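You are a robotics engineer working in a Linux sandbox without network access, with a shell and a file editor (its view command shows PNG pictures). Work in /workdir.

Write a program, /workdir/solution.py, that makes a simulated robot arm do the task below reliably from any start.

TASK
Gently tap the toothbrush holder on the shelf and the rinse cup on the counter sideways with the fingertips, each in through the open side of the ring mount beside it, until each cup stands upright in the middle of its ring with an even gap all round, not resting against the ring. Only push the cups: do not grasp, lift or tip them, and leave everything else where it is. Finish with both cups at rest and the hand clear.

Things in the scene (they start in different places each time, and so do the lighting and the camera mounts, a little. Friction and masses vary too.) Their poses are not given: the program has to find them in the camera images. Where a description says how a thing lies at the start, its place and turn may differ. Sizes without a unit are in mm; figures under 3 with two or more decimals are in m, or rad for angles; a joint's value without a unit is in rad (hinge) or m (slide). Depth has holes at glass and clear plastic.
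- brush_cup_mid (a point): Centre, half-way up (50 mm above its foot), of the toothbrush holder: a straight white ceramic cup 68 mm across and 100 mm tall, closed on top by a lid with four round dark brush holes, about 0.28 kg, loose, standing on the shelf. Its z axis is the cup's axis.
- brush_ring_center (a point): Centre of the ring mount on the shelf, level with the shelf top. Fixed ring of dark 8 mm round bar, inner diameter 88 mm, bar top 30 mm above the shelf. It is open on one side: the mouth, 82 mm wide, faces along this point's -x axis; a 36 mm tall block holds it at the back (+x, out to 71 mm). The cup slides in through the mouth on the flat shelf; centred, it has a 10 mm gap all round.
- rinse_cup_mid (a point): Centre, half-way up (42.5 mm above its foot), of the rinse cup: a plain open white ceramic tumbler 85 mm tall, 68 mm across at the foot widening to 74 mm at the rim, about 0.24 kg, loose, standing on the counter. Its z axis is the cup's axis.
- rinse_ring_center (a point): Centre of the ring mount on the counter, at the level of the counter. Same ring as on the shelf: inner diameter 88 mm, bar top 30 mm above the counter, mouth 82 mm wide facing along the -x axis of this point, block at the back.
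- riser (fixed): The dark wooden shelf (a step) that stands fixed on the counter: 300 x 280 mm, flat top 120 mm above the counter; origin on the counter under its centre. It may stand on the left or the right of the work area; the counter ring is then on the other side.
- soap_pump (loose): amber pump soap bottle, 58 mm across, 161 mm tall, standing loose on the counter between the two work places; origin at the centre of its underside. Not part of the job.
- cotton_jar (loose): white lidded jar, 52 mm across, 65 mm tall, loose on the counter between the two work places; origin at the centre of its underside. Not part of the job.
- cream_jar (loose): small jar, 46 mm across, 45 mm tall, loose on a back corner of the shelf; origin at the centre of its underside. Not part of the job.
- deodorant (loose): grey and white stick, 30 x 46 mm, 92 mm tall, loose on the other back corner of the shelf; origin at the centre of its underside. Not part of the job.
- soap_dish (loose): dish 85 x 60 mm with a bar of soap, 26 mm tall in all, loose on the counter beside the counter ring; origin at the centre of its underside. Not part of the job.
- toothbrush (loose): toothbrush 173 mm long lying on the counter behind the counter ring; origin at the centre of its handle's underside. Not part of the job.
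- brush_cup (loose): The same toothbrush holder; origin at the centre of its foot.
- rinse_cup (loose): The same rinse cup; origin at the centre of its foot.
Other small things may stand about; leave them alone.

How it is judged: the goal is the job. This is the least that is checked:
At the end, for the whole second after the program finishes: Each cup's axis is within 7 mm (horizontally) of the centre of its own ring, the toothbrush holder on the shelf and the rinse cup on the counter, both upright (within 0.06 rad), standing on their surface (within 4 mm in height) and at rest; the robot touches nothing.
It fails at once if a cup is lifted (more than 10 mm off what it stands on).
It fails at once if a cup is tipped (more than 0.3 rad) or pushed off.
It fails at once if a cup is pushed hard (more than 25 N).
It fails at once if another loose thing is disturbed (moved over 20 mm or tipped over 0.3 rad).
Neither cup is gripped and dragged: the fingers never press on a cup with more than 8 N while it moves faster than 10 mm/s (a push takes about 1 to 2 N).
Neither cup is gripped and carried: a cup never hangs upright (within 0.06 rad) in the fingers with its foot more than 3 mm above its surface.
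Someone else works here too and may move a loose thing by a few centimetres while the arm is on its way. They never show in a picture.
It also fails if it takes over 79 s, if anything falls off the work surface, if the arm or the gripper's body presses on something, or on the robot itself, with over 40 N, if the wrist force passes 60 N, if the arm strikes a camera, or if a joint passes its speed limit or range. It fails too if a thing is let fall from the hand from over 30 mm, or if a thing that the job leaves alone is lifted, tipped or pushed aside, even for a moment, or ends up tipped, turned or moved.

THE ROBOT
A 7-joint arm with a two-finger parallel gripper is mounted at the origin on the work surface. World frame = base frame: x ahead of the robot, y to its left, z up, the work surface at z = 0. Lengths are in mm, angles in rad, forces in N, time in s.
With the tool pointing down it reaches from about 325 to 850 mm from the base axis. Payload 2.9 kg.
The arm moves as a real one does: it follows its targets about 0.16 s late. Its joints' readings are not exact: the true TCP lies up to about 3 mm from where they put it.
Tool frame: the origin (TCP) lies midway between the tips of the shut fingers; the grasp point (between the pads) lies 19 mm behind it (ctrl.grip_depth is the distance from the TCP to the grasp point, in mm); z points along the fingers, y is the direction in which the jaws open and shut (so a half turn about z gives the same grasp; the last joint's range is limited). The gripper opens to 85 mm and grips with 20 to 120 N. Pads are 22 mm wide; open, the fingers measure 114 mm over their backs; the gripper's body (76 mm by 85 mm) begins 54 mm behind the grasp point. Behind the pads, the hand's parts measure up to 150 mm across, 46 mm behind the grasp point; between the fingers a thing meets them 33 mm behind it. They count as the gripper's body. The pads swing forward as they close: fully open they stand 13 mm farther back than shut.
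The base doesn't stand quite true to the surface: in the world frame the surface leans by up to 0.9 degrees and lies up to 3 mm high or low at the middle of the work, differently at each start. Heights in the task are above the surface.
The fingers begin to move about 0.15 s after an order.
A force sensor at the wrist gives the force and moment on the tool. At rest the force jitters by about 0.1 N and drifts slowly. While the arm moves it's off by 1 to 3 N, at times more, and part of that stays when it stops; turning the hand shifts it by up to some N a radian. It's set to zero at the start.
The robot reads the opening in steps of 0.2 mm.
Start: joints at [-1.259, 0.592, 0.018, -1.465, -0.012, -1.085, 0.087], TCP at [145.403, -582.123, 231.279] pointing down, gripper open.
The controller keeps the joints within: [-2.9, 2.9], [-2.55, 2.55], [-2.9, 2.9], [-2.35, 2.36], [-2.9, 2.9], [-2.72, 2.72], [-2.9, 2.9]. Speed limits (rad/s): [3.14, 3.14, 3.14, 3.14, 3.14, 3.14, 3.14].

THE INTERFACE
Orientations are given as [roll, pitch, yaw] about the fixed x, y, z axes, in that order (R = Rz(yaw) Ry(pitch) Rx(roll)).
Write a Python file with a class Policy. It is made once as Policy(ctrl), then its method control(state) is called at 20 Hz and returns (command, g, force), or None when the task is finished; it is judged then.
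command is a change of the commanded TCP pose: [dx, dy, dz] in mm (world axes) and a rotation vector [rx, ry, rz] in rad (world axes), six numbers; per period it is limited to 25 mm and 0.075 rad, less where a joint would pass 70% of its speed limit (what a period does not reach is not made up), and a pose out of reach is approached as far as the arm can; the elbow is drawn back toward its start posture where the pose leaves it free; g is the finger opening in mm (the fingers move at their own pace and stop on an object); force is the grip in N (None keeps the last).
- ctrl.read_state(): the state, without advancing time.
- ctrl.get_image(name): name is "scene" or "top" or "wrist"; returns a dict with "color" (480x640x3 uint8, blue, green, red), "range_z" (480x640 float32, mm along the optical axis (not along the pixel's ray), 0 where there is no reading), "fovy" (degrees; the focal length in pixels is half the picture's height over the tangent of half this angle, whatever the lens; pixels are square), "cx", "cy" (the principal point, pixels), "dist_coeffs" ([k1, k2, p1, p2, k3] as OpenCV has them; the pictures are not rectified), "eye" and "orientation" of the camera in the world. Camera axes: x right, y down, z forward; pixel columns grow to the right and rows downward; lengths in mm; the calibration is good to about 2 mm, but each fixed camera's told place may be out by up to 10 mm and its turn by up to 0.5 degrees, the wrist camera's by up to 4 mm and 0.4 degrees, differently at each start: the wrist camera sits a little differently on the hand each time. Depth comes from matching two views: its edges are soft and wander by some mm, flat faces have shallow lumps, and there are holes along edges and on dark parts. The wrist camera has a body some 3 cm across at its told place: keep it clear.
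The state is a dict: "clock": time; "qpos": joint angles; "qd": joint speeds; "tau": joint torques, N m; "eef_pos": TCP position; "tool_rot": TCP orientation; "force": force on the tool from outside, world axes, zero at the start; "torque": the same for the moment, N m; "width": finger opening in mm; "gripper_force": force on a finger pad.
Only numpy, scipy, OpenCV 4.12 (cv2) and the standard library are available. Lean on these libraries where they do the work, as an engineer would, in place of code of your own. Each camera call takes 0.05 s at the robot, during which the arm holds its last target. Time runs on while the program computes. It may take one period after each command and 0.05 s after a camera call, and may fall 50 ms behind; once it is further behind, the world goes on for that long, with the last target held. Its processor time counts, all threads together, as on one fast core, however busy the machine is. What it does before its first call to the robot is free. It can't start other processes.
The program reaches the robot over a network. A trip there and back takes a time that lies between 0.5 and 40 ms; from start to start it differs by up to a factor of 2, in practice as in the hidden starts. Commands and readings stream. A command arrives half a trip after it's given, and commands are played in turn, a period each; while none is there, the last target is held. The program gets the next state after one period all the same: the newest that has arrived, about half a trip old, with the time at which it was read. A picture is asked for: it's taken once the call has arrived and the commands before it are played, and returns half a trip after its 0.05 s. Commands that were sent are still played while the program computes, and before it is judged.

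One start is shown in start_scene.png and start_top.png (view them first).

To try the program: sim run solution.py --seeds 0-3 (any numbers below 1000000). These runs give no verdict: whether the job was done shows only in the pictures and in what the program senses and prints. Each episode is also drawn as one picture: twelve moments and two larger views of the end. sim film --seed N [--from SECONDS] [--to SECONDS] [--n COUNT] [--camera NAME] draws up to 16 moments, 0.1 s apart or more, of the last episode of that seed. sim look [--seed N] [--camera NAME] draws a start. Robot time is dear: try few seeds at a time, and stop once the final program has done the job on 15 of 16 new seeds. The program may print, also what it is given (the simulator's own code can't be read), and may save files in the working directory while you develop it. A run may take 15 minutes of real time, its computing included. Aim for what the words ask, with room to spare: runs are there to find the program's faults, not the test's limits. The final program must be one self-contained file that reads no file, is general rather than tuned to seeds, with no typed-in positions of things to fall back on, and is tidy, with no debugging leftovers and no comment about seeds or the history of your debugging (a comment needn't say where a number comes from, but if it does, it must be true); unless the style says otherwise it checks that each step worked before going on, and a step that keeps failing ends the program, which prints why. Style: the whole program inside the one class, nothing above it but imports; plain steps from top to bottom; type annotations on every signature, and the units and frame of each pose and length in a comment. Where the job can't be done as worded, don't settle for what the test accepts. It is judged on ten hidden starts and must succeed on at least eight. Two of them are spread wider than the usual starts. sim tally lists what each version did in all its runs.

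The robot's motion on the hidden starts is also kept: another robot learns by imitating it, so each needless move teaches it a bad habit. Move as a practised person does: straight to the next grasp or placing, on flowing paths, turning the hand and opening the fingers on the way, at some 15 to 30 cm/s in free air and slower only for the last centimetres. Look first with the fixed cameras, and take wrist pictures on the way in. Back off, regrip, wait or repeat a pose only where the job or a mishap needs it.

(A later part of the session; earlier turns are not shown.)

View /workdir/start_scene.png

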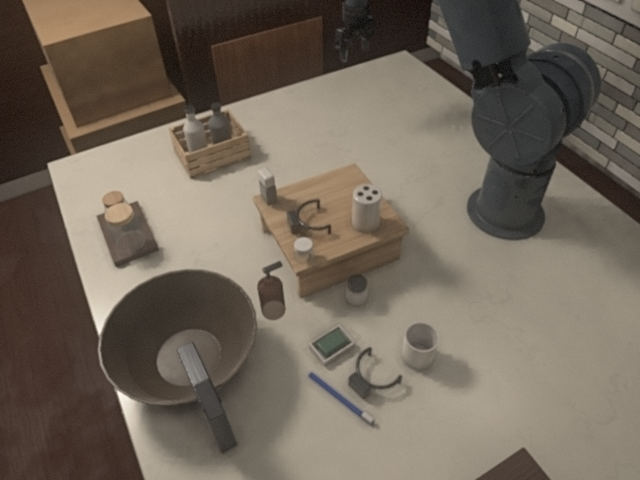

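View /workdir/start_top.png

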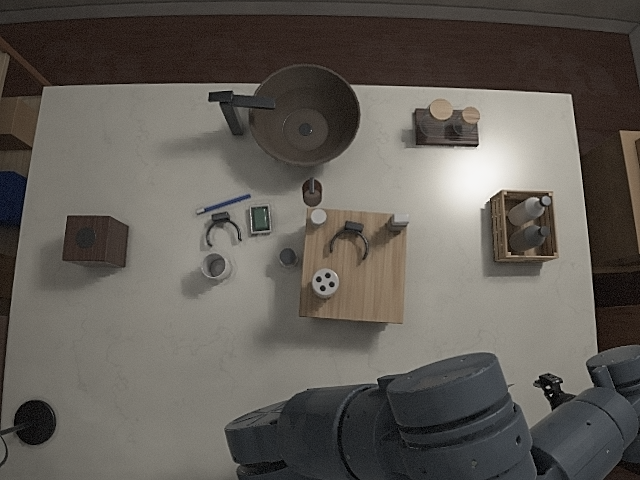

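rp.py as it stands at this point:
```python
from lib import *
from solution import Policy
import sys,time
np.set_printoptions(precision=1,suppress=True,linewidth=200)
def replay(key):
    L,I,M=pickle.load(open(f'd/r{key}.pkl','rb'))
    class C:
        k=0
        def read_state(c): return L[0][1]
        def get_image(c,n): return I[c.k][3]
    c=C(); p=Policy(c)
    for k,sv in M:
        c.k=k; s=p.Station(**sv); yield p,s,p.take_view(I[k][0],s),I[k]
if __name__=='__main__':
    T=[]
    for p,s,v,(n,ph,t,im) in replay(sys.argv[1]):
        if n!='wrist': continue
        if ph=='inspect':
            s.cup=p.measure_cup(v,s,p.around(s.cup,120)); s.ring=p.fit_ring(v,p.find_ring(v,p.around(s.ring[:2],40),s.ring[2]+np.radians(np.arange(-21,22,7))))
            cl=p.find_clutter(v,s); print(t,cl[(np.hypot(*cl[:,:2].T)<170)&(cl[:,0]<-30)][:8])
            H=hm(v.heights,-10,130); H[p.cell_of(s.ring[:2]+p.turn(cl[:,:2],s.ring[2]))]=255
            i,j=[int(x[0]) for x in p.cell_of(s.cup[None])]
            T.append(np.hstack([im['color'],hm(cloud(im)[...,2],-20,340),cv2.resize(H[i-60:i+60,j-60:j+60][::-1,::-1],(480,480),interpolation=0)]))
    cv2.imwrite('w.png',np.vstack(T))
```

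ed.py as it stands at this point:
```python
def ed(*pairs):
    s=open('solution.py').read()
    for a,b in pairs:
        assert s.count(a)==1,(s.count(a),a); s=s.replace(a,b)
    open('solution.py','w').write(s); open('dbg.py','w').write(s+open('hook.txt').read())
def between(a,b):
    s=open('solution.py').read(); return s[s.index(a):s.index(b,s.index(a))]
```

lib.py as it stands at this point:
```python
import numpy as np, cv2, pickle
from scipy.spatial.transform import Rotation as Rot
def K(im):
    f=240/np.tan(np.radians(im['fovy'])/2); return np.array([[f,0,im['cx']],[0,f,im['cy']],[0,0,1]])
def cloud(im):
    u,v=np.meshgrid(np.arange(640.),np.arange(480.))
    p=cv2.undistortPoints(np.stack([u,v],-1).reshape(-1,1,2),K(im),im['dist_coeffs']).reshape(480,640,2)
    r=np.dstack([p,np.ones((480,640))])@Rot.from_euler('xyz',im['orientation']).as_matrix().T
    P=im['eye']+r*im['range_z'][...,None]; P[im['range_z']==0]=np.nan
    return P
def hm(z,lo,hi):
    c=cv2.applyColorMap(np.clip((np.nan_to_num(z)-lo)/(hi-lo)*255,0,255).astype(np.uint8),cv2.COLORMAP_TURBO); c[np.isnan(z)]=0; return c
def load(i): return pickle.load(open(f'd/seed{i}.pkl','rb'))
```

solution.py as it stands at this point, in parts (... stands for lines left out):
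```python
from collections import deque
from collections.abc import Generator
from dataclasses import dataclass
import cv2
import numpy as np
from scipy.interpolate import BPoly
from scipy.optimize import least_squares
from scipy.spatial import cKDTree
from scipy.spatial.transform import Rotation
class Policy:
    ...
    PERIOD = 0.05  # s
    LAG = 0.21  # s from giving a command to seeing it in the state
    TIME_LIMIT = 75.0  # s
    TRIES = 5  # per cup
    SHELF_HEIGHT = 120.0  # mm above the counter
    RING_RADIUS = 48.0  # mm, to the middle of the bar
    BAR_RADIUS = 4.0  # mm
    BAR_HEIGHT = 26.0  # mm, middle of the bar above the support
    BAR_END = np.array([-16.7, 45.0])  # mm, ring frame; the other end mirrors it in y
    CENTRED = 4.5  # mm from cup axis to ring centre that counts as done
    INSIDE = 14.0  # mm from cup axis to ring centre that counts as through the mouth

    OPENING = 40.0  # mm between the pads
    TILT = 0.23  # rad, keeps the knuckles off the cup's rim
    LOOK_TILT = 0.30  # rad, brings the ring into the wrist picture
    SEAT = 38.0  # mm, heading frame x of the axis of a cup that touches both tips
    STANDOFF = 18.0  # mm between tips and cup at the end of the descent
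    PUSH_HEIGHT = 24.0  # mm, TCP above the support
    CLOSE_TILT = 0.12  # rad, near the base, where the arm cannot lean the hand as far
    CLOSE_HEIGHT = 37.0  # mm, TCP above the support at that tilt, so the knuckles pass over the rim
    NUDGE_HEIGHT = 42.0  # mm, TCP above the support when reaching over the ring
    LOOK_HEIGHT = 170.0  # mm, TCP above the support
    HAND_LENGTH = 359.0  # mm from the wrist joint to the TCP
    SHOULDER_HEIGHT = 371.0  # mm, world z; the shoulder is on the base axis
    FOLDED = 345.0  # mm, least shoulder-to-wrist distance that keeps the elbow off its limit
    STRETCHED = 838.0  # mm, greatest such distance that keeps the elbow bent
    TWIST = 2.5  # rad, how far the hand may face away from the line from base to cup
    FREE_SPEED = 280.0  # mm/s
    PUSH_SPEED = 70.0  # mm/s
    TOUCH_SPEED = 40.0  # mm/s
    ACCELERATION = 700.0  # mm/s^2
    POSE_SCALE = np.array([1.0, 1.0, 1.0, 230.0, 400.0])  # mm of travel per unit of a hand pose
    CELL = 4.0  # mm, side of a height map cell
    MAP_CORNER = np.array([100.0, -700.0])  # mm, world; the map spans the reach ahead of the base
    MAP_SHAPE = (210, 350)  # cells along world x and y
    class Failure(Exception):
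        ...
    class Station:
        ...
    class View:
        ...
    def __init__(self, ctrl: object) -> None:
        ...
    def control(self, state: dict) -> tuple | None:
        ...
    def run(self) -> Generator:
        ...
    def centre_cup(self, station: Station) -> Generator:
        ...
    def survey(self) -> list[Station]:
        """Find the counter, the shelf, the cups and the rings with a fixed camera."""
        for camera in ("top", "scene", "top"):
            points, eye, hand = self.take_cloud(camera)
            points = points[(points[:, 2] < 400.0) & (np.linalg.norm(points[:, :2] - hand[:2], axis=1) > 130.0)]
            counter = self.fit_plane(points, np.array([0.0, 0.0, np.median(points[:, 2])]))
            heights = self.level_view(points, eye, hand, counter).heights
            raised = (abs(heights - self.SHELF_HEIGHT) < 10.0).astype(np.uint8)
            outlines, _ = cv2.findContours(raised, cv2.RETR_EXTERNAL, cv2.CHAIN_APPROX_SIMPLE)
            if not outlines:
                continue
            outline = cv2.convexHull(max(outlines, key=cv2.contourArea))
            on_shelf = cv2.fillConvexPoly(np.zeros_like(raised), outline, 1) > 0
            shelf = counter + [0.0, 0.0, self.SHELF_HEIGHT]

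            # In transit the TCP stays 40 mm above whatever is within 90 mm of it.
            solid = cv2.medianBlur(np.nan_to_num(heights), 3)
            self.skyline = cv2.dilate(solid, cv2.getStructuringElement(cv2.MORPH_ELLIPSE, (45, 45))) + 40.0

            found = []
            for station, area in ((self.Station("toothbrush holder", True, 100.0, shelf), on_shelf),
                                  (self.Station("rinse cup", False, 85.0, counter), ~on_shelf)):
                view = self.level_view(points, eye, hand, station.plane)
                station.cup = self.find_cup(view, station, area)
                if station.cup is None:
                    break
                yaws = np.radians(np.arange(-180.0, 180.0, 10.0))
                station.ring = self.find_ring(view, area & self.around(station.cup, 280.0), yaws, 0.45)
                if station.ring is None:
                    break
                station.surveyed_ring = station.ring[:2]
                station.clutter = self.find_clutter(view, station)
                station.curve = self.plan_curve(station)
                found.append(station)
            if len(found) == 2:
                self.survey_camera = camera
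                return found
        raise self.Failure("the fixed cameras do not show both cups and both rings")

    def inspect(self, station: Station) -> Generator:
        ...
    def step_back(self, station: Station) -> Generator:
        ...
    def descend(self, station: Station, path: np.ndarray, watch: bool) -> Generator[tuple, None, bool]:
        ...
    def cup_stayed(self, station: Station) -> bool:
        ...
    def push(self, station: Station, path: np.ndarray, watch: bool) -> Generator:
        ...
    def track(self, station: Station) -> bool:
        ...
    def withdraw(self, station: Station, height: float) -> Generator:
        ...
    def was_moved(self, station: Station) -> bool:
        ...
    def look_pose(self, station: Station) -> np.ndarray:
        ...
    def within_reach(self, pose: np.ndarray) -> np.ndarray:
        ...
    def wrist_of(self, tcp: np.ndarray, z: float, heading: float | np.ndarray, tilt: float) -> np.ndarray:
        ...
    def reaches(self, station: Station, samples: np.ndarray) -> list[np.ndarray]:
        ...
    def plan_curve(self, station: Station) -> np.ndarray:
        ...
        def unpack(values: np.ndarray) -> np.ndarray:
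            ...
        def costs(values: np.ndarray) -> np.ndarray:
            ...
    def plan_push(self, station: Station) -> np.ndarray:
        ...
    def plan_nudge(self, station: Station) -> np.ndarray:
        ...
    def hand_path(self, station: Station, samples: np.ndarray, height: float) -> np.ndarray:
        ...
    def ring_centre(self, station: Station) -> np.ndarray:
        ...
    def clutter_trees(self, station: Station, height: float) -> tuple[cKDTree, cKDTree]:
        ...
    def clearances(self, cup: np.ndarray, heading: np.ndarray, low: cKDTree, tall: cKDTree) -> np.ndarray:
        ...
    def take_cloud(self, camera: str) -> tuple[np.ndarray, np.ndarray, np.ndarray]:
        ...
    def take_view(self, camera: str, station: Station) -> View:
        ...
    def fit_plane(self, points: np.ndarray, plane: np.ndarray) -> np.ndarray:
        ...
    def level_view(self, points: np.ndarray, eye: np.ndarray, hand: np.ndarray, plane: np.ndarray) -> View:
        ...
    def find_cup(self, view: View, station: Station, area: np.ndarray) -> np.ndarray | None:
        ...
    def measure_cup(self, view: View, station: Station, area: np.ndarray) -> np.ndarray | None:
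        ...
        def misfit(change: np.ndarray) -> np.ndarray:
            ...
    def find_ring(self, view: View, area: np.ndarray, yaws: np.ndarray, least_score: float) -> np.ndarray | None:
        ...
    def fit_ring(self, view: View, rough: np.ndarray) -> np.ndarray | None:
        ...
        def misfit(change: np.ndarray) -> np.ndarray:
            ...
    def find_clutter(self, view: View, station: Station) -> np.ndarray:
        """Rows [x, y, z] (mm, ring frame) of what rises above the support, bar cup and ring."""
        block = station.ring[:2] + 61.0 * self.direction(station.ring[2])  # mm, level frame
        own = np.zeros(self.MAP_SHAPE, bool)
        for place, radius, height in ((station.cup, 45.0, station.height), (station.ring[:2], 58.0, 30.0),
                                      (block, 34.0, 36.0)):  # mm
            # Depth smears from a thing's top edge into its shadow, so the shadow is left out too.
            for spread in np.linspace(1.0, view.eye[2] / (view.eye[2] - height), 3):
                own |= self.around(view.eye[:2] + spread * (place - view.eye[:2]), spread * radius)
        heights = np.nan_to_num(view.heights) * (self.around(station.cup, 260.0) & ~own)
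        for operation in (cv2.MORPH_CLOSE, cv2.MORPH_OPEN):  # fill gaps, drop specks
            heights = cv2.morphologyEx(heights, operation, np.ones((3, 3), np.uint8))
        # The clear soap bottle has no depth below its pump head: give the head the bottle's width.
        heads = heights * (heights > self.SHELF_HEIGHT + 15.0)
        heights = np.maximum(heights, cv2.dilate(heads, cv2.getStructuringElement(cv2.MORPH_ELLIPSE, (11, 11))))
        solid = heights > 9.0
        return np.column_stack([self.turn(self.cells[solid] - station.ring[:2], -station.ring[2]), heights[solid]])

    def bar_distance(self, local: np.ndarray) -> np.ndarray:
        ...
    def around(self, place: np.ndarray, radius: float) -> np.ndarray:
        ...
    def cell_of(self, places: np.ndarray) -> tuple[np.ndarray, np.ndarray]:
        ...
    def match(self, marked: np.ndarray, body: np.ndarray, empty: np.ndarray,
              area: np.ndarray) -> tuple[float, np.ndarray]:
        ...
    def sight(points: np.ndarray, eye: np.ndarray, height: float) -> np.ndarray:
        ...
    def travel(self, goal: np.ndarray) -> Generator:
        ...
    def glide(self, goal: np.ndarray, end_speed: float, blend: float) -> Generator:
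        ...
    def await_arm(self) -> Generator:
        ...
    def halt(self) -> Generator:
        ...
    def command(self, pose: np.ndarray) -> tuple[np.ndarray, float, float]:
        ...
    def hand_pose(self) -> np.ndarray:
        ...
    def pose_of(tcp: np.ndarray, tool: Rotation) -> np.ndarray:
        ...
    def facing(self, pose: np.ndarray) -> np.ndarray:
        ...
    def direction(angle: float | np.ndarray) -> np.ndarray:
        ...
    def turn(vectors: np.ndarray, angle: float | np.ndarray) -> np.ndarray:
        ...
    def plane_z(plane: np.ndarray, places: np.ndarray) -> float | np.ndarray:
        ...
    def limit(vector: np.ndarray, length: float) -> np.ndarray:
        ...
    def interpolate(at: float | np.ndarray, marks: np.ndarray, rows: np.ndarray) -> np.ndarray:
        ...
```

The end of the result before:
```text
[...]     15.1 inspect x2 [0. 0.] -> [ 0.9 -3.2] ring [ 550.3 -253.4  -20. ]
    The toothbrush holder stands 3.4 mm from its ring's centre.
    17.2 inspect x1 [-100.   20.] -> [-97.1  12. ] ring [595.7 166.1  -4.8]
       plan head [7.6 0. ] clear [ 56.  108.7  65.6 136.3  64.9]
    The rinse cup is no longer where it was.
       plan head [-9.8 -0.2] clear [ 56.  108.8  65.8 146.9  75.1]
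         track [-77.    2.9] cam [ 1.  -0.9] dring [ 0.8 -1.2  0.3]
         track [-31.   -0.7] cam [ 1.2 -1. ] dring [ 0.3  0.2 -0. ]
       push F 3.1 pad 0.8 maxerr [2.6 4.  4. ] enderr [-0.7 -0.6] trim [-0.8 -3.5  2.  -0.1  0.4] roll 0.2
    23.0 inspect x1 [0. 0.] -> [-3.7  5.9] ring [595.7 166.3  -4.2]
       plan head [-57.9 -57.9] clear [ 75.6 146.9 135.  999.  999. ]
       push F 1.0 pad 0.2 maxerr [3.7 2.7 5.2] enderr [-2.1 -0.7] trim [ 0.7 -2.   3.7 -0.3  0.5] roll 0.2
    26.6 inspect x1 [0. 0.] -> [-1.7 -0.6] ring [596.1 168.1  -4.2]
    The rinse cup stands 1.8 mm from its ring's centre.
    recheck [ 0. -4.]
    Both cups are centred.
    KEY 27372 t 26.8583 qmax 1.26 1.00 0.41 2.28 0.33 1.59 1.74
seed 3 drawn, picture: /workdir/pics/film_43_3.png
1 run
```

```bash
cd /workdir; cat > t2.py <<'E'
from rp import *
import glob
for f in (sys.argv[1:] or [f[3:-4] for f in glob.glob('d/r*.pkl')]):
  o=[]
  for p,s,v,(n,ph,t,im) in replay(f):
    if n!='wrist' or ph!='push': continue
    P=cloud(im).reshape(-1,3); P=P[np.isfinite(P[:,0])]
    tool=Rot.from_euler('xyz',im['orientation'])*p.mount_turn.inv(); Q=tool.inv().apply(P-v.hand[:3])
    m=(Q[:,2]<-10)&(Q[:,2]>-30)&(abs(Q[:,1])>22)&(abs(Q[:,1])<26)&(abs(Q[:,0])<17); fx=np.percentile(Q[m,0],75)
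    c=p.measure_cup(v,s,p.around(v.hand[:2],100)); seat=p.turn(c-v.hand[:2],-v.hand[3])[0]
    T=v.points[(abs(v.points[:,2]-s.height)<3)&(np.hypot(*(v.points[:,:2]-c).T)<(30 if s.lidded else 37))]
    a=np.linalg.lstsq(np.c_[p.turn(T[:,:2]-c,-v.hand[3]),np.ones(len(T))],T[:,2],rcond=None)[0]
    o.append('%s fx%.1f seat%.1f tilt%.3f'%('RH'[s.lidded],fx,seat-(fx-11),a[0]))
  print(f,' | '.join(o[:2]+o[-2:]))
E
python3 t2.py
```

```text
70068 R fx-10.8 seat59.2 tilt0.004 | R fx-9.4 seat57.6 tilt0.006 | H fx-14.6 seat61.8 tilt-0.001 | H fx-15.9 seat63.0 tilt-0.001
Traceback (most recent call last):
  File "/workdir/t2.py", line 9, in <module>
    m=(Q[:,2]<-10)&(Q[:,2]>-30)&(abs(Q[:,1])>22)&(abs(Q[:,1])<26)&(abs(Q[:,0])<17); fx=np.percentile(Q[m,0],75)
                                                                                       ~~~~~~~~~~~~~^^^^^^^^^^^
IndexError: index -1 is out of bounds for axis 0 with size 0
```

```bash
cd /workdir; python3 - <<'E'
s=open('t2.py').read()
s=s.replace("ph!='push'","ph=='descend'").replace("; fx=np.percentile(Q[m,0],75)","\n    if ph=='inspect': fx=np.percentile(Q[m,0],75); continue")
open('t2.py','w').write(s)
E
python3 t2.py
```

```text
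70068 R fx11.4 seat37.0 tilt0.004 | R fx11.4 seat36.8 tilt0.006 | H fx11.2 seat35.9 tilt-0.001 | H fx11.2 seat35.9 tilt-0.001
18483 R fx9.0 seat39.4 tilt0.006 | R fx9.0 seat39.2 tilt0.005 | H fx9.0 seat38.0 tilt-0.002 | H fx9.0 seat38.0 tilt-0.002
27372 H fx11.7 seat36.9 tilt-0.002 | H fx11.7 seat36.8 tilt-0.002 | R fx11.7 seat38.3 tilt0.006 | R fx11.7 seat38.5 tilt0.006
5918 H fx11.2 seat36.8 tilt-0.002 | H fx11.2 seat36.6 tilt-0.002 | R fx11.3 seat37.9 tilt0.004 | R fx11.3 seat37.8 tilt0.005
34893 H fx9.4 seat39.0 tilt-0.002 | H fx9.4 seat37.3 tilt-0.002 | R fx9.4 seat37.4 tilt0.006 | R fx9.4 seat37.6 tilt0.004
41781 R fx9.0 seat38.2 tilt0.007 | R fx9.0 seat37.9 tilt0.007 | H fx9.0 seat37.0 tilt-0.002 | H fx9.0 seat37.0 tilt-0.002
42078 H fx11.2 seat36.7 tilt-0.001 | H fx11.2 seat36.8 tilt-0.002 | R fx11.3 seat37.4 tilt0.002 | R fx11.3 seat37.7 tilt0.005
71350 R fx9.1 seat38.2 tilt0.003 | R fx9.1 seat38.7 tilt0.005 | H fx9.0 seat37.4 tilt-0.002 | H fx9.0 seat37.1 tilt-0.002
26031 H fx13.0 seat38.6 tilt-0.005 | H fx13.0 seat38.1 tilt-0.004 | R fx13.0 seat39.4 tilt0.008 | R fx13.0 seat40.3 tilt0.008
69820 R fx12.7 seat37.3 tilt0.004 | R fx12.7 seat37.2 tilt0.004 | H fx12.7 seat35.7 tilt-0.001 | H fx12.7 seat35.7 tilt-0.001
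```

```bash
cd /workdir; python3 -c "
from ed import *
ed(('CLOSE_TILT = 0.12','CLOSE_TILT = 0.13'))"
cat dbg.py - > inj3.py <<'E'
B2=Policy
class Policy(B2):
    def survey(s): s.S=super().survey(); return s.S
    def run(s):
        yield from super().run()
        for n in sorted(s.S,key=lambda n:-n.cup[1]):
            h=n.ring[2]; pl=n.ring[:2]-s.turn(np.array([36.,17]),h)
            yield from s.travel(np.r_[pl,s.plane_z(n.plane,pl)+290,h,.3]); yield from s.halt()
            for _ in range(8): yield s.command(s.target)
            print('TRUTH',n.name); yield from s.inspect(n)
E
sim run inj3.py --seeds 40-42 | tee o.txt | grep -v track
python3 - <<'E'
from lib import *
import re
T=[]
for k in re.findall(r'KEY (\d+)',open('o.txt').read()):
    I=pickle.load(open(f'd/r{k}.pkl','rb'))[1]
    T.append(np.vstack([cv2.resize(i[3]['color'][140:340,220:420],None,fx=2.5,fy=2.5,interpolation=2) for i in I[-2:]]))
cv2.imwrite('w.png',np.hstack(T))
E
```

View /workdir/w.png

```text
seed 40: ran (21.7 s, 0.25 s of it while the program computed)
  peaks (forces smoothed over 0.04 s; joint_speed as a share of its limit): {'wrist_N': 2.57, 'joint_speed': 0.45}
  printed:
    2.5 inspect x1 [-84.8  92.6] -> [-73.2  95.7] ring [ 533.1 -347.7  -16.1]
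       plan head [-76.   -1.6] clear [ 52.5 114.   95.9 127.4  92.3]
       push F 3.6 pad 0.7 maxerr [5.4 6.8 5.2] enderr [-0.2  1.1] trim [-2.8 -4.4 -1.7 -0.4 -0. ] roll 0.1
    8.7 inspect x1 [0. 0.] -> [0.1 2.4] ring [ 530.8 -345.3  -17.7]
    The toothbrush holder stands 2.4 mm from its ring's centre.
    11.3 inspect x1 [-92.9  24.9] -> [-92.5  16.8] ring [574.7 151.1 -34.1]
       plan head [-22.4  -0.4] clear [ 46.8  97.9  54.6 216.4 146.5]
       push F 3.3 pad 1.4 maxerr [4.8 6.1 6.6] enderr [-0.6  1.3] trim [-2.1 -1.2 -2.   0.  -0.1] roll 0.0
    15.9 inspect x1 [0. 0.] -> [-0.1  1.7] ring [574.9 150.9 -33.4]
    The rinse cup stands 1.7 mm from its ring's centre.
    recheck [-8.  4.]
    Both cups are centred.
    TRUTH rinse cup
    17.5 inspect x1 [-0.1  1.7] -> [1.3 1.6] ring [573.5 154.  -33.2]
    TRUTH toothbrush holder
    20.3 inspect x1 [0.1 2.4] -> [0.1 2. ] ring [ 531.9 -344.3  -16.1]
    KEY 50190 t 20.325 qmax 1.26 0.88 0.27 2.14 0.41 1.09 1.98
seed 41: ran (20.35 s, 0.28 s of it while the program computed)
  peaks (forces smoothed over 0.04 s; joint_speed as a share of its limit): {'wrist_N': 2.44, 'joint_speed': 0.26}
  printed:
    2.5 inspect x1 [-119.6   22.2] -> [-117.7   14.8] ring [ 530.8 -267.9   14.5]
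       plan head [-12.   -0.3] clear [ 45.   98.3  52.7 999.  999. ]
       push F 1.5 pad 0.3 maxerr [2.5 3.7 5.4] enderr [-0.9 -0.2] trim [ 0.3 -3.2  2.3  0.   0.4] roll 0.1
    7.5 inspect x1 [0. 0.] -> [-2.7 -0. ] ring [ 531.5 -267.4   14.5]
    The rinse cup stands 2.7 mm from its ring's centre.
    9.7 inspect x1 [-88.3 -16.9] -> [-86.6  -5.6] ring [591.8 247.7  14.2]
       plan head [11.6  0.2] clear [ 61.4  95.8 121.9 151.7 118.1]
       push F 2.0 pad 0.5 maxerr [3.3 3.  5.7] enderr [-0.9 -1. ] trim [ 0.7 -2.9  2.3 -0.1  0.4] roll 0.1
    14.6 inspect x1 [0. 0.] -> [-2.6 -1.8] ring [591.6 247.4  12.9]
    The toothbrush holder stands 3.2 mm from its ring's centre.
    recheck [ 0. -4.]
    Both cups are centred.
    TRUTH toothbrush holder
    16.1 inspect x1 [-2.6 -1.8] -> [-2.  -2.3] ring [590.1 249.2  12.7]
    TRUTH rinse cup
    19.0 inspect x1 [-2.7 -0. ] -> [-1.9 -0.3] ring [ 530.6 -266.5   15.2]
    KEY 14171 t 18.9667 qmax 1.26 0.74 0.23 2.18 0.34 1.08 1.10
seed 42: ran (22.09 s, 0.24 s of it while the program computed)
  peaks (forces smoothed over 0.04 s; joint_speed as a share of its limit): {'wrist_N': 2.08, 'joint_speed': 0.55}
  printed:
    2.9 inspect x1 [-115.    24.8] -> [-117.4   21.5] ring [ 623.4 -165.9   28.7]
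       plan head [-18.1  -0.4] clear [ 42.3  96.8  56.2  83.2 152.8]
       push F 1.6 pad 0.3 maxerr [8.2 3.2 8.6] enderr [-0.5  1.8] trim [-0.  -1.5  6.   0.   0.6] roll 0.0
    8.0 inspect x1 [0. 0.] -> [0.  2.1] ring [ 623.6 -165.7   27.5]
    The rinse cup stands 2.1 mm from its ring's centre.
    10.7 inspect x1 [-102.2   82. ] -> [-95.7  88.6] ring [526.  141.3 -18.2]
       plan head [-63.2  -1.3] clear [ 61.4 119.2 104.2 143.4 102.7]
       push F 2.5 pad 0.6 maxerr [3.6 4.5 6.2] enderr [-0.8  1.4] trim [-0.5 -1.4  6.9 -0.1  0.6] roll 0.2
    16.7 inspect x1 [0. 0.] -> [-1.4  0.1] ring [525.2 140.6 -18.1]
    The toothbrush holder stands 1.4 mm from its ring's centre.
    recheck [0. 4.]
    Both cups are centred.
    TRUTH toothbrush holder
    18.3 inspect x1 [-1.4  0.1] -> [-0.5 -0.6] ring [525.3 142.8 -17.7]
    TRUTH rinse cup
    20.7 inspect x1 [0.  2.1] -> [1.6 2.4] ring [ 623.  -164.6   28.8]
    KEY 32513 t 20.7167 qmax 1.26 0.80 0.48 2.10 0.27 1.29 2.16
seed 40 drawn, picture: /workdir/pics/film_46_40.png
seed 41 drawn, picture: /workdir/pics/film_46_41.png
seed 42 drawn, picture: /workdir/pics/film_46_42.png
3 run
```

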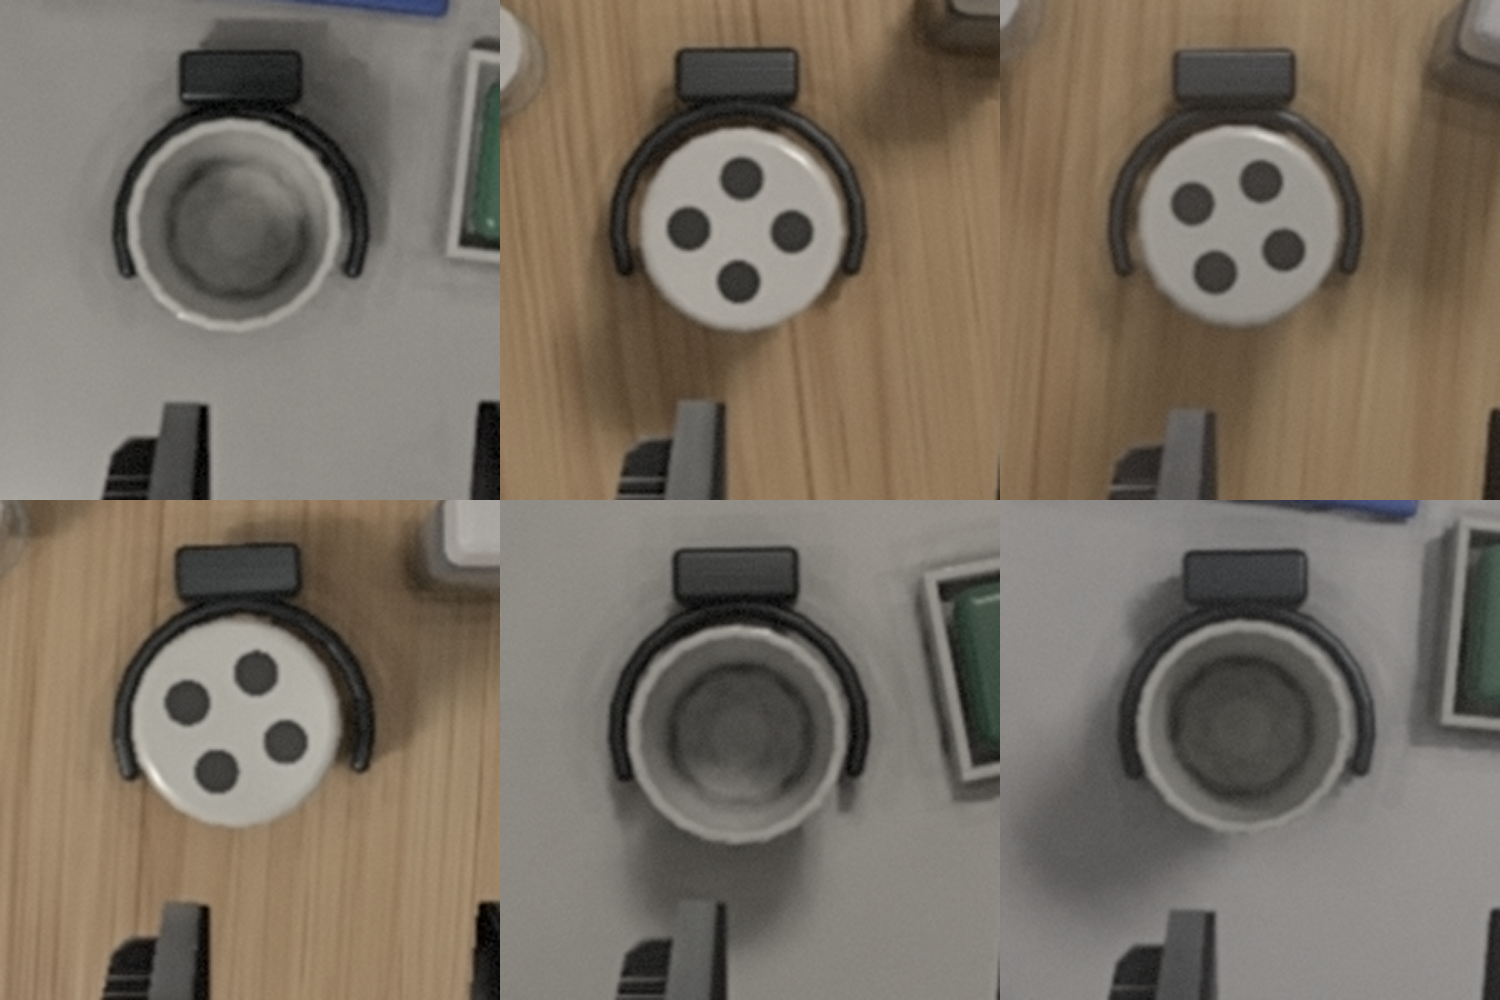

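```bash
cd /workdir; cat > e6.py <<'E'
from ed import *
ed((between('            # In transit the TCP','            found = []'),''),
('''                self.survey_camera = camera
''','''                # In transit the TCP stays 40 mm above whatever is, or will be, within 90 mm of it.
                solid = cv2.medianBlur(np.nan_to_num(heights), 3) + self.plane_z(counter, self.cells)  # mm, world z
                for station in found:
                    rim = self.plane_z(station.plane, station.ring[:2]) + station.height  # mm, world z
                    solid[self.around(station.ring[:2], 37.0)] = rim
                self.skyline = cv2.dilate(solid, cv2.getStructuringElement(cv2.MORPH_ELLIPSE, (45, 45))) + 40.0
                self.survey_camera = camera
'''),
('''                self.skyline = cv2.dilate(solid, cv2.getStructuringElement(cv2.MORPH_ELLIPSE, (45, 45))) + 40.0
''','''                disc = cv2.getStructuringElement(cv2.MORPH_ELLIPSE, (45, 45))
                self.skyline = cv2.dilate(solid.astype(np.float32), disc) + 40.0
'''),
('above the support, bar cup and ring.','above the support, except cup and ring.'))
E
python3 e6.py
cat dbg.py - > inj4.py <<'E'
B2=Policy
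class Policy(B2):
    def survey(s):
        S=super().survey()
        for n,d in zip(S,([40,28],[45,-20])): n.cup=n.cup+s.turn(np.array(d,float),n.ring[2]); n.curve=s.plan_curve(n)
        return S
E
sim run inj4.py --seeds 22 | grep -v track; awk 'length>120' solution.py; sed -n 1,310p solution.py
```

```text
seed 22: ran (19.41 s, 0.49 s of it while the program computed)
  peaks (forces smoothed over 0.04 s; joint_speed as a share of its limit): {'wrist_N': 2.6, 'joint_speed': 0.33}
  printed:
    3.9 inspect x1 [-80.  -59.8] -> [-114.4  -93.7] ring [ 646.7 -142.5   28.1]
       plan head [57.   1.3] clear [ 62.1 105.  106.9 142.4 101.5]
       push F 4.3 pad 0.8 maxerr [2.7 3.8 4.8] enderr [-0.7  0.9] trim [ 0.4 -4.1  8.7 -0.5  1. ] roll 0.2
    10.3 inspect x1 [0. 0.] -> [-2.5  1. ] ring [ 645.4 -144.5   28.3]
    The toothbrush holder stands 2.7 mm from its ring's centre.
    12.2 inspect x1 [-76.3 -14.2] -> [-116.1   -7.7] ring [590.5 210.8  12.6]
       plan head [1.9 0.1] clear [41.5 88.  40.1 84.6 13.2]
       push F 2.8 pad 0.4 maxerr [3.5 4.8 7. ] enderr [-0.9 -0.7] trim [ 1.  -4.4  8.3 -0.1  1. ] roll 0.1
    17.7 inspect x1 [0. 0.] -> [-2.4 -0.6] ring [591.  210.4  12.4]
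    The rinse cup stands 2.5 mm from its ring's centre.
    recheck [-4.  0.]
    Both cups are centred.
    KEY 30549 t 18.0833 qmax 1.26 0.85 0.64 2.20 0.26 1.52 1.92
seed 22 drawn, picture: /workdir/pics/film_47_22.png
1 run
from collections import deque
from collections.abc import Generator
from dataclasses import dataclass

import cv2
import numpy as np
from scipy.interpolate import BPoly
from scipy.optimize import least_squares
from scipy.spatial import cKDTree
from scipy.spatial.transform import Rotation


class Policy:
    """Pushes each cup into its ring with the tips of the half-open fingers.

    The fingers stand closer together than a cup is wide, so both tips touch its back, low down,
    and steer it without holding it.

    Lengths are in mm, angles in rad, forces in N, times in s. Frames:
      world    the robot's base frame.
      level    world x, y of the place on a support (counter or shelf) under a point, and the
               point's height above that support.
      ring     origin at a ring's centre, +x from its mouth to its block, z as in the level frame.
      heading  origin under the TCP, +x the way the hand faces, +y to its left.
    A hand pose is [x, y, z, heading, tilt]: the TCP in the world, the yaw of the heading frame,
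    and how far the fingers point forward from straight down.
    A plane is [a, b, c] with z = a x + b y + c in the world.
    """

    PERIOD = 0.05  # s
    LAG = 0.21  # s from giving a command to seeing it in the state
    TIME_LIMIT = 75.0  # s
    TRIES = 5  # per cup

    SHELF_HEIGHT = 120.0  # mm above the counter
    RING_RADIUS = 48.0  # mm, to the middle of the bar
    BAR_RADIUS = 4.0  # mm
    BAR_HEIGHT = 26.0  # mm, middle of the bar above the support
    BAR_END = np.array([-16.7, 45.0])  # mm, ring frame; the other end mirrors it in y
    CENTRED = 4.5  # mm from cup axis to ring centre that counts as done
    INSIDE = 14.0  # mm from cup axis to ring centre that counts as through the mouth

    OPENING = 40.0  # mm between the pads
    TILT = 0.23  # rad, keeps the knuckles off the cup's rim
    LOOK_TILT = 0.30  # rad, brings the ring into the wrist picture
    SEAT = 38.0  # mm, heading frame x of the axis of a cup that touches both tips
    STANDOFF = 18.0  # mm between tips and cup at the end of the descent
    PUSH_HEIGHT = 24.0  # mm, TCP above the support
    CLOSE_TILT = 0.13  # rad, near the base, where the arm cannot lean the hand as far
    CLOSE_HEIGHT = 37.0  # mm, TCP above the support at that tilt, so the knuckles pass over the rim
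    NUDGE_HEIGHT = 42.0  # mm, TCP above the support when reaching over the ring
    LOOK_HEIGHT = 170.0  # mm, TCP above the support
    HAND_LENGTH = 359.0  # mm from the wrist joint to the TCP
    SHOULDER_HEIGHT = 371.0  # mm, world z; the shoulder is on the base axis
    FOLDED = 345.0  # mm, least shoulder-to-wrist distance that keeps the elbow off its limit
    STRETCHED = 838.0  # mm, greatest such distance that keeps the elbow bent
    TWIST = 2.5  # rad, how far the hand may face away from the line from base to cup

    FREE_SPEED = 280.0  # mm/s
    PUSH_SPEED = 70.0  # mm/s
    TOUCH_SPEED = 40.0  # mm/s
    ACCELERATION = 700.0  # mm/s^2
    POSE_SCALE = np.array([1.0, 1.0, 1.0, 230.0, 400.0])  # mm of travel per unit of a hand pose

    CELL = 4.0  # mm, side of a height map cell
    MAP_CORNER = np.array([100.0, -700.0])  # mm, world; the map spans the reach ahead of the base
    MAP_SHAPE = (210, 350)  # cells along world x and y

    class Failure(Exception):
        """A step did not work and the program has to end."""

    @dataclass
    class Station:
        """A cup, its ring and what stands about them."""

        name: str
        lidded: bool
        height: float  # mm, of the cup
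        plane: np.ndarray  # of the support, world
        cup: np.ndarray | None = None  # [x, y] mm, level frame
        ring: np.ndarray | None = None  # [x, y, yaw] mm and rad, level frame
        surveyed_ring: np.ndarray | None = None  # [x, y] mm, level frame, as the survey camera has it
        ring_heading: float = 0.0  # rad, world: the hand's heading when it last saw the ring
        clutter: np.ndarray | None = None  # rows of [x, y, z] mm, ring frame
        curve: np.ndarray | None = None  # Bezier rows of [cup x, cup y, heading], ring frame

    @dataclass
    class View:
        """A depth picture of one support."""

        points: np.ndarray  # rows of [x, y, z] mm, level frame
        eye: np.ndarray  # [x, y, z] mm, level frame
        heights: np.ndarray  # mm above the support per map cell, NaN where unseen
        hand: np.ndarray  # hand pose at the moment of the picture

    def __init__(self, ctrl: object) -> None:
        self.ctrl = ctrl
        # Cell centres, [x, y] mm, level frame.
        self.cells = (np.moveaxis(np.indices(self.MAP_SHAPE), 0, -1) + 0.5) * self.CELL + self.MAP_CORNER
        self.survey_camera = "top"
        self.rays = {}  # per camera: pixel rays at unit depth, camera frame
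        self.skyline = np.zeros(self.MAP_SHAPE)  # mm, world z that the TCP keeps above in transit
        self.camera_error = np.zeros(2)  # mm, heading frame: seen minus true place of a thing
        self.velocity = np.zeros(5)  # of the hand pose, scaled to mm/s
        self.trim = np.zeros(5)  # hand pose the arm settles at, minus the sum of the commands
        self.history = deque(maxlen=20)  # rows of [clock, *sum of the commands]
        self.residuals = deque(maxlen=41)  # recent readings of the trim
        self.state = ctrl.read_state()
        self.target = self.hand_pose()  # hand pose wanted now
        self.sent = self.target.copy()  # hand pose that the commands add up to
        self.sent_rotation = Rotation.from_euler("xyz", self.state["tool_rot"])  # tool to world
        picture = ctrl.get_image("wrist")
        # The wrist camera's told place (mm) and turn, tool frame.
        self.mount_place = self.sent_rotation.inv().apply(picture["eye"] - self.state["eef_pos"])
        self.mount_turn = self.sent_rotation.inv() * Rotation.from_euler("xyz", picture["orientation"])
        self.steps = self.run()

    def control(self, state: dict) -> tuple | None:
        self.state = state
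        try:
            if state["clock"] > self.TIME_LIMIT:
                raise self.Failure("out of time")
            return next(self.steps, None)
        except self.Failure as reason:
            print(f"Stopped: {reason}.")
            return None

    # ---------------------------------------------------------------- the job

    def run(self) -> Generator:
        """Find everything, centre the nearer cup, then the other, and check the first again."""
        first, second = self.survey()
        if np.linalg.norm(second.cup - self.target[:2]) < np.linalg.norm(first.cup - self.target[:2]):
            first, second = second, first
        yield from self.centre_cup(first)
        yield from self.centre_cup(second)
        if self.was_moved(first):
            yield from self.centre_cup(first)
        yield from self.halt()
        print("Both cups are centred.")

    def centre_cup(self, station: Station) -> Generator:
        """Look, push and check on the way up; push again only if the cup is not centred."""
        yield from self.travel(self.look_pose(station))
        yield from self.inspect(station)
        tries = 0
        while (miss := np.linalg.norm(station.cup - station.ring[:2])) > self.CENTRED:  # mm
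            if tries == self.TRIES:
                raise self.Failure(f"the {station.name} is still {miss:.1f} mm off after {tries} tries")
            tries += 1
            outside, planned_from = miss > self.INSIDE, station.cup
            path = self.plan_push(station) if outside else self.plan_nudge(station)
            if (yield from self.descend(station, path, watch=outside)):
                yield from self.push(station, path, watch=outside)
                yield from self.withdraw(station, self.LOOK_HEIGHT + 15.0)
                yield from self.inspect(station)
            elif np.array_equal(station.cup, planned_from):  # gone from the close view
                yield from self.step_back(station)
                yield from self.inspect(station)
        print(f"The {station.name} stands {miss:.1f} mm from its ring's centre.")

    def survey(self) -> list[Station]:
        """Find the counter, the shelf, the cups and the rings with a fixed camera."""
        for camera in ("top", "scene", "top"):
            points, eye, hand = self.take_cloud(camera)
            points = points[(points[:, 2] < 400.0) & (np.linalg.norm(points[:, :2] - hand[:2], axis=1) > 130.0)]
            counter = self.fit_plane(points, np.array([0.0, 0.0, np.median(points[:, 2])]))
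            heights = self.level_view(points, eye, hand, counter).heights
            raised = (abs(heights - self.SHELF_HEIGHT) < 10.0).astype(np.uint8)
            outlines, _ = cv2.findContours(raised, cv2.RETR_EXTERNAL, cv2.CHAIN_APPROX_SIMPLE)
            if not outlines:
                continue
            outline = cv2.convexHull(max(outlines, key=cv2.contourArea))
            on_shelf = cv2.fillConvexPoly(np.zeros_like(raised), outline, 1) > 0
            shelf = counter + [0.0, 0.0, self.SHELF_HEIGHT]

            found = []
            for station, area in ((self.Station("toothbrush holder", True, 100.0, shelf), on_shelf),
                                  (self.Station("rinse cup", False, 85.0, counter), ~on_shelf)):
                view = self.level_view(points, eye, hand, station.plane)
                station.cup = self.find_cup(view, station, area)
                if station.cup is None:
                    break
                yaws = np.radians(np.arange(-180.0, 180.0, 10.0))
                station.ring = self.find_ring(view, area & self.around(station.cup, 280.0), yaws, 0.45)
                if station.ring is None:
                    break
                station.surveyed_ring = station.ring[:2]
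                station.clutter = self.find_clutter(view, station)
                station.curve = self.plan_curve(station)
                found.append(station)
            if len(found) == 2:
                # In transit the TCP stays 40 mm above whatever is, or will be, within 90 mm of it.
                solid = cv2.medianBlur(np.nan_to_num(heights), 3) + self.plane_z(counter, self.cells)  # mm, world z
                for station in found:
                    rim = self.plane_z(station.plane, station.ring[:2]) + station.height  # mm, world z
                    solid[self.around(station.ring[:2], 37.0)] = rim
                disc = cv2.getStructuringElement(cv2.MORPH_ELLIPSE, (45, 45))
                self.skyline = cv2.dilate(solid.astype(np.float32), disc) + 40.0
                self.survey_camera = camera
                return found
        raise self.Failure("the fixed cameras do not show both cups and both rings")

    def inspect(self, station: Station) -> Generator:
        """Measure cup, ring and clutter from above; rise for a wider view if that fails."""
        for _ in range(3):
            view = self.take_view("wrist", station)
            cup = self.measure_cup(view, station, self.around(station.cup, 120.0))
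            yaws = station.ring[2] + np.radians(np.arange(-21.0, 22.0, 7.0))
            ring = self.find_ring(view, self.around(station.ring[:2], 40.0), yaws, 0.12)
            if ring is not None:
                ring = self.fit_ring(view, ring)
            if cup is not None and ring is not None:
                station.cup, station.ring, station.ring_heading = cup, ring, view.hand[3]
                places = ring[:2] + self.turn(station.clutter[:, :2], ring[2])  # mm, level frame
                gone = view.heights[self.cell_of(places)] < 9.0
                gone |= np.hypot(*(places - cup).T) < 42.0
                station.clutter = np.vstack([station.clutter[~gone], self.find_clutter(view, station)])
                return
            yield from self.step_back(station)
        raise self.Failure(f"the wrist camera does not show the {station.name} and its ring")

    def step_back(self, station: Station) -> Generator:
        """Rise for a wider view, with the wrist camera between cup and ring."""
        place = (station.cup + station.ring[:2]) / 2 - 70.0 * self.direction(self.target[3])  # mm, level frame
        z = max(self.target[2], self.plane_z(station.plane, place) + self.LOOK_HEIGHT) + 50.0  # mm, world
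        yield from self.glide(self.within_reach(np.r_[place, z, self.target[3], self.LOOK_TILT]), 20.0, 2.0)

    def descend(self, station: Station, path: np.ndarray, watch: bool) -> Generator[tuple, None, bool]:
        """Come down behind the first of the hand poses `path`.

        False if the cup turns out to have been moved; the hand is then above its rim.
        """
        back = np.r_[-self.facing(path[0]), 0.0, 0.0, 0.0]  # 1 mm away from the cup, hand pose
        low = path[0] + self.STANDOFF * back
        above = low + 12.0 * back
        above[2] = self.plane_z(station.plane, above[:2]) + station.height + 22.0
        yield from self.glide(above, 160.0, 20.0)
        if watch and not self.cup_stayed(station):
            return False
        yield from self.await_arm()
        yield from self.glide(low, self.TOUCH_SPEED, 2.0)
        if watch and not self.cup_stayed(station):
            yield from self.withdraw(station, station.height + 35.0)
            return False
        yield from self.await_arm()
        return True

    def cup_stayed(self, station: Station) -> bool:
        """Is the cup still where the push was planned from? If not, note its new place."""
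        cup = self.measure_cup(self.take_view("wrist", station), station, self.around(station.cup, 100.0))
        if cup is not None and np.linalg.norm(cup - station.cup) < 8.0:  # mm
            return True
        print(f"The {station.name} is no longer where it was.")
        if cup is not None:
            station.cup = cup
        return False

    def push(self, station: Station, path: np.ndarray, watch: bool) -> Generator:
        """Follow the hand poses `path`, easing in and out; stop if the cup jams or slips away."""
        path = np.vstack([self.target, path])
        # Progress in mm; a turn counts as travel so that the hand slows down in bends.
        marks = np.r_[0.0, np.cumsum(np.linalg.norm(np.diff(path[:, :4], axis=0) * [1, 1, 1, 70], axis=1))]
        planned = self.ring_centre(station)  # mm, level frame
        shift = np.zeros(5)  # hand pose added to the path as the ring's place is refined
        free_force = self.state["force"].copy()  # N, world
        looks = list(np.arange(marks[-1] - 22.0, marks[1] + 20.0, -45.0)) if watch else []  # mm, last first
        done, speed = 0.0, self.TOUCH_SPEED  # mm, mm/s
        while done < marks[-1]:
            cruise = self.PUSH_SPEED if done > marks[1] + 4.0 else self.TOUCH_SPEED
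            speed = min(speed + 10.0, cruise, 16.0 + 3.0 * (marks[-1] - done))
            done = min(done + speed * self.PERIOD, marks[-1])
            shift[:2] += self.limit(self.ring_centre(station) - planned - shift[:2], 0.2 * speed * self.PERIOD)
            yield self.command(self.interpolate(done, marks, path) + shift)
            if np.linalg.norm(self.state["force"] - free_force) > 6.5:
                print(f"The {station.name} resists; letting go.")
                return
            if looks and done >= looks[-1]:
                looks.pop()
                if not self.track(station):
                    print(f"The {station.name} is not at the fingertips; letting go.")
                    return
        station.cup = station.ring[:2].copy()
        for _ in range(20):
            if (self.target - self.hand_pose())[:2] @ self.facing(self.target) < 1.0:  # mm still to go
                return
            yield self.command(self.target)

    def track(self, station: Station) -> bool:
        """During a push: is the cup at the tips? Its place there calibrates the wrist camera."""
        view = self.take_view("wrist", station)
        cup = self.measure_cup(view, station, self.around(view.hand[:2], 100.0))
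        if cup is None:
            return False
        station.cup = cup
        error = self.turn(cup - view.hand[:2], -view.hand[3]) - [self.SEAT, 0.0]  # mm, heading frame
        if np.linalg.norm(error) > 11.0:
            return False
        self.camera_error = error
        ring = self.fit_ring(view, station.ring)
        if ring is not None and np.linalg.norm(ring[:2] - station.ring[:2]) < 6.0:
            station.ring, station.ring_heading = ring, view.hand[3]
        return True

    def withdraw(self, station: Station, height: float) -> Generator:
        """Draw the tips straight back from the cup and sweep up to `height` mm above the support."""
        self.velocity = np.zeros(5)
        back = np.r_[-self.facing(self.target), 0.0, 0.0, 0.0]  # 1 mm away from the cup, hand pose
        clear = self.target + 26.0 * back + [0.0, 0.0, 5.0, 0.0, 0.0]
        above = self.target + 36.0 * back
```

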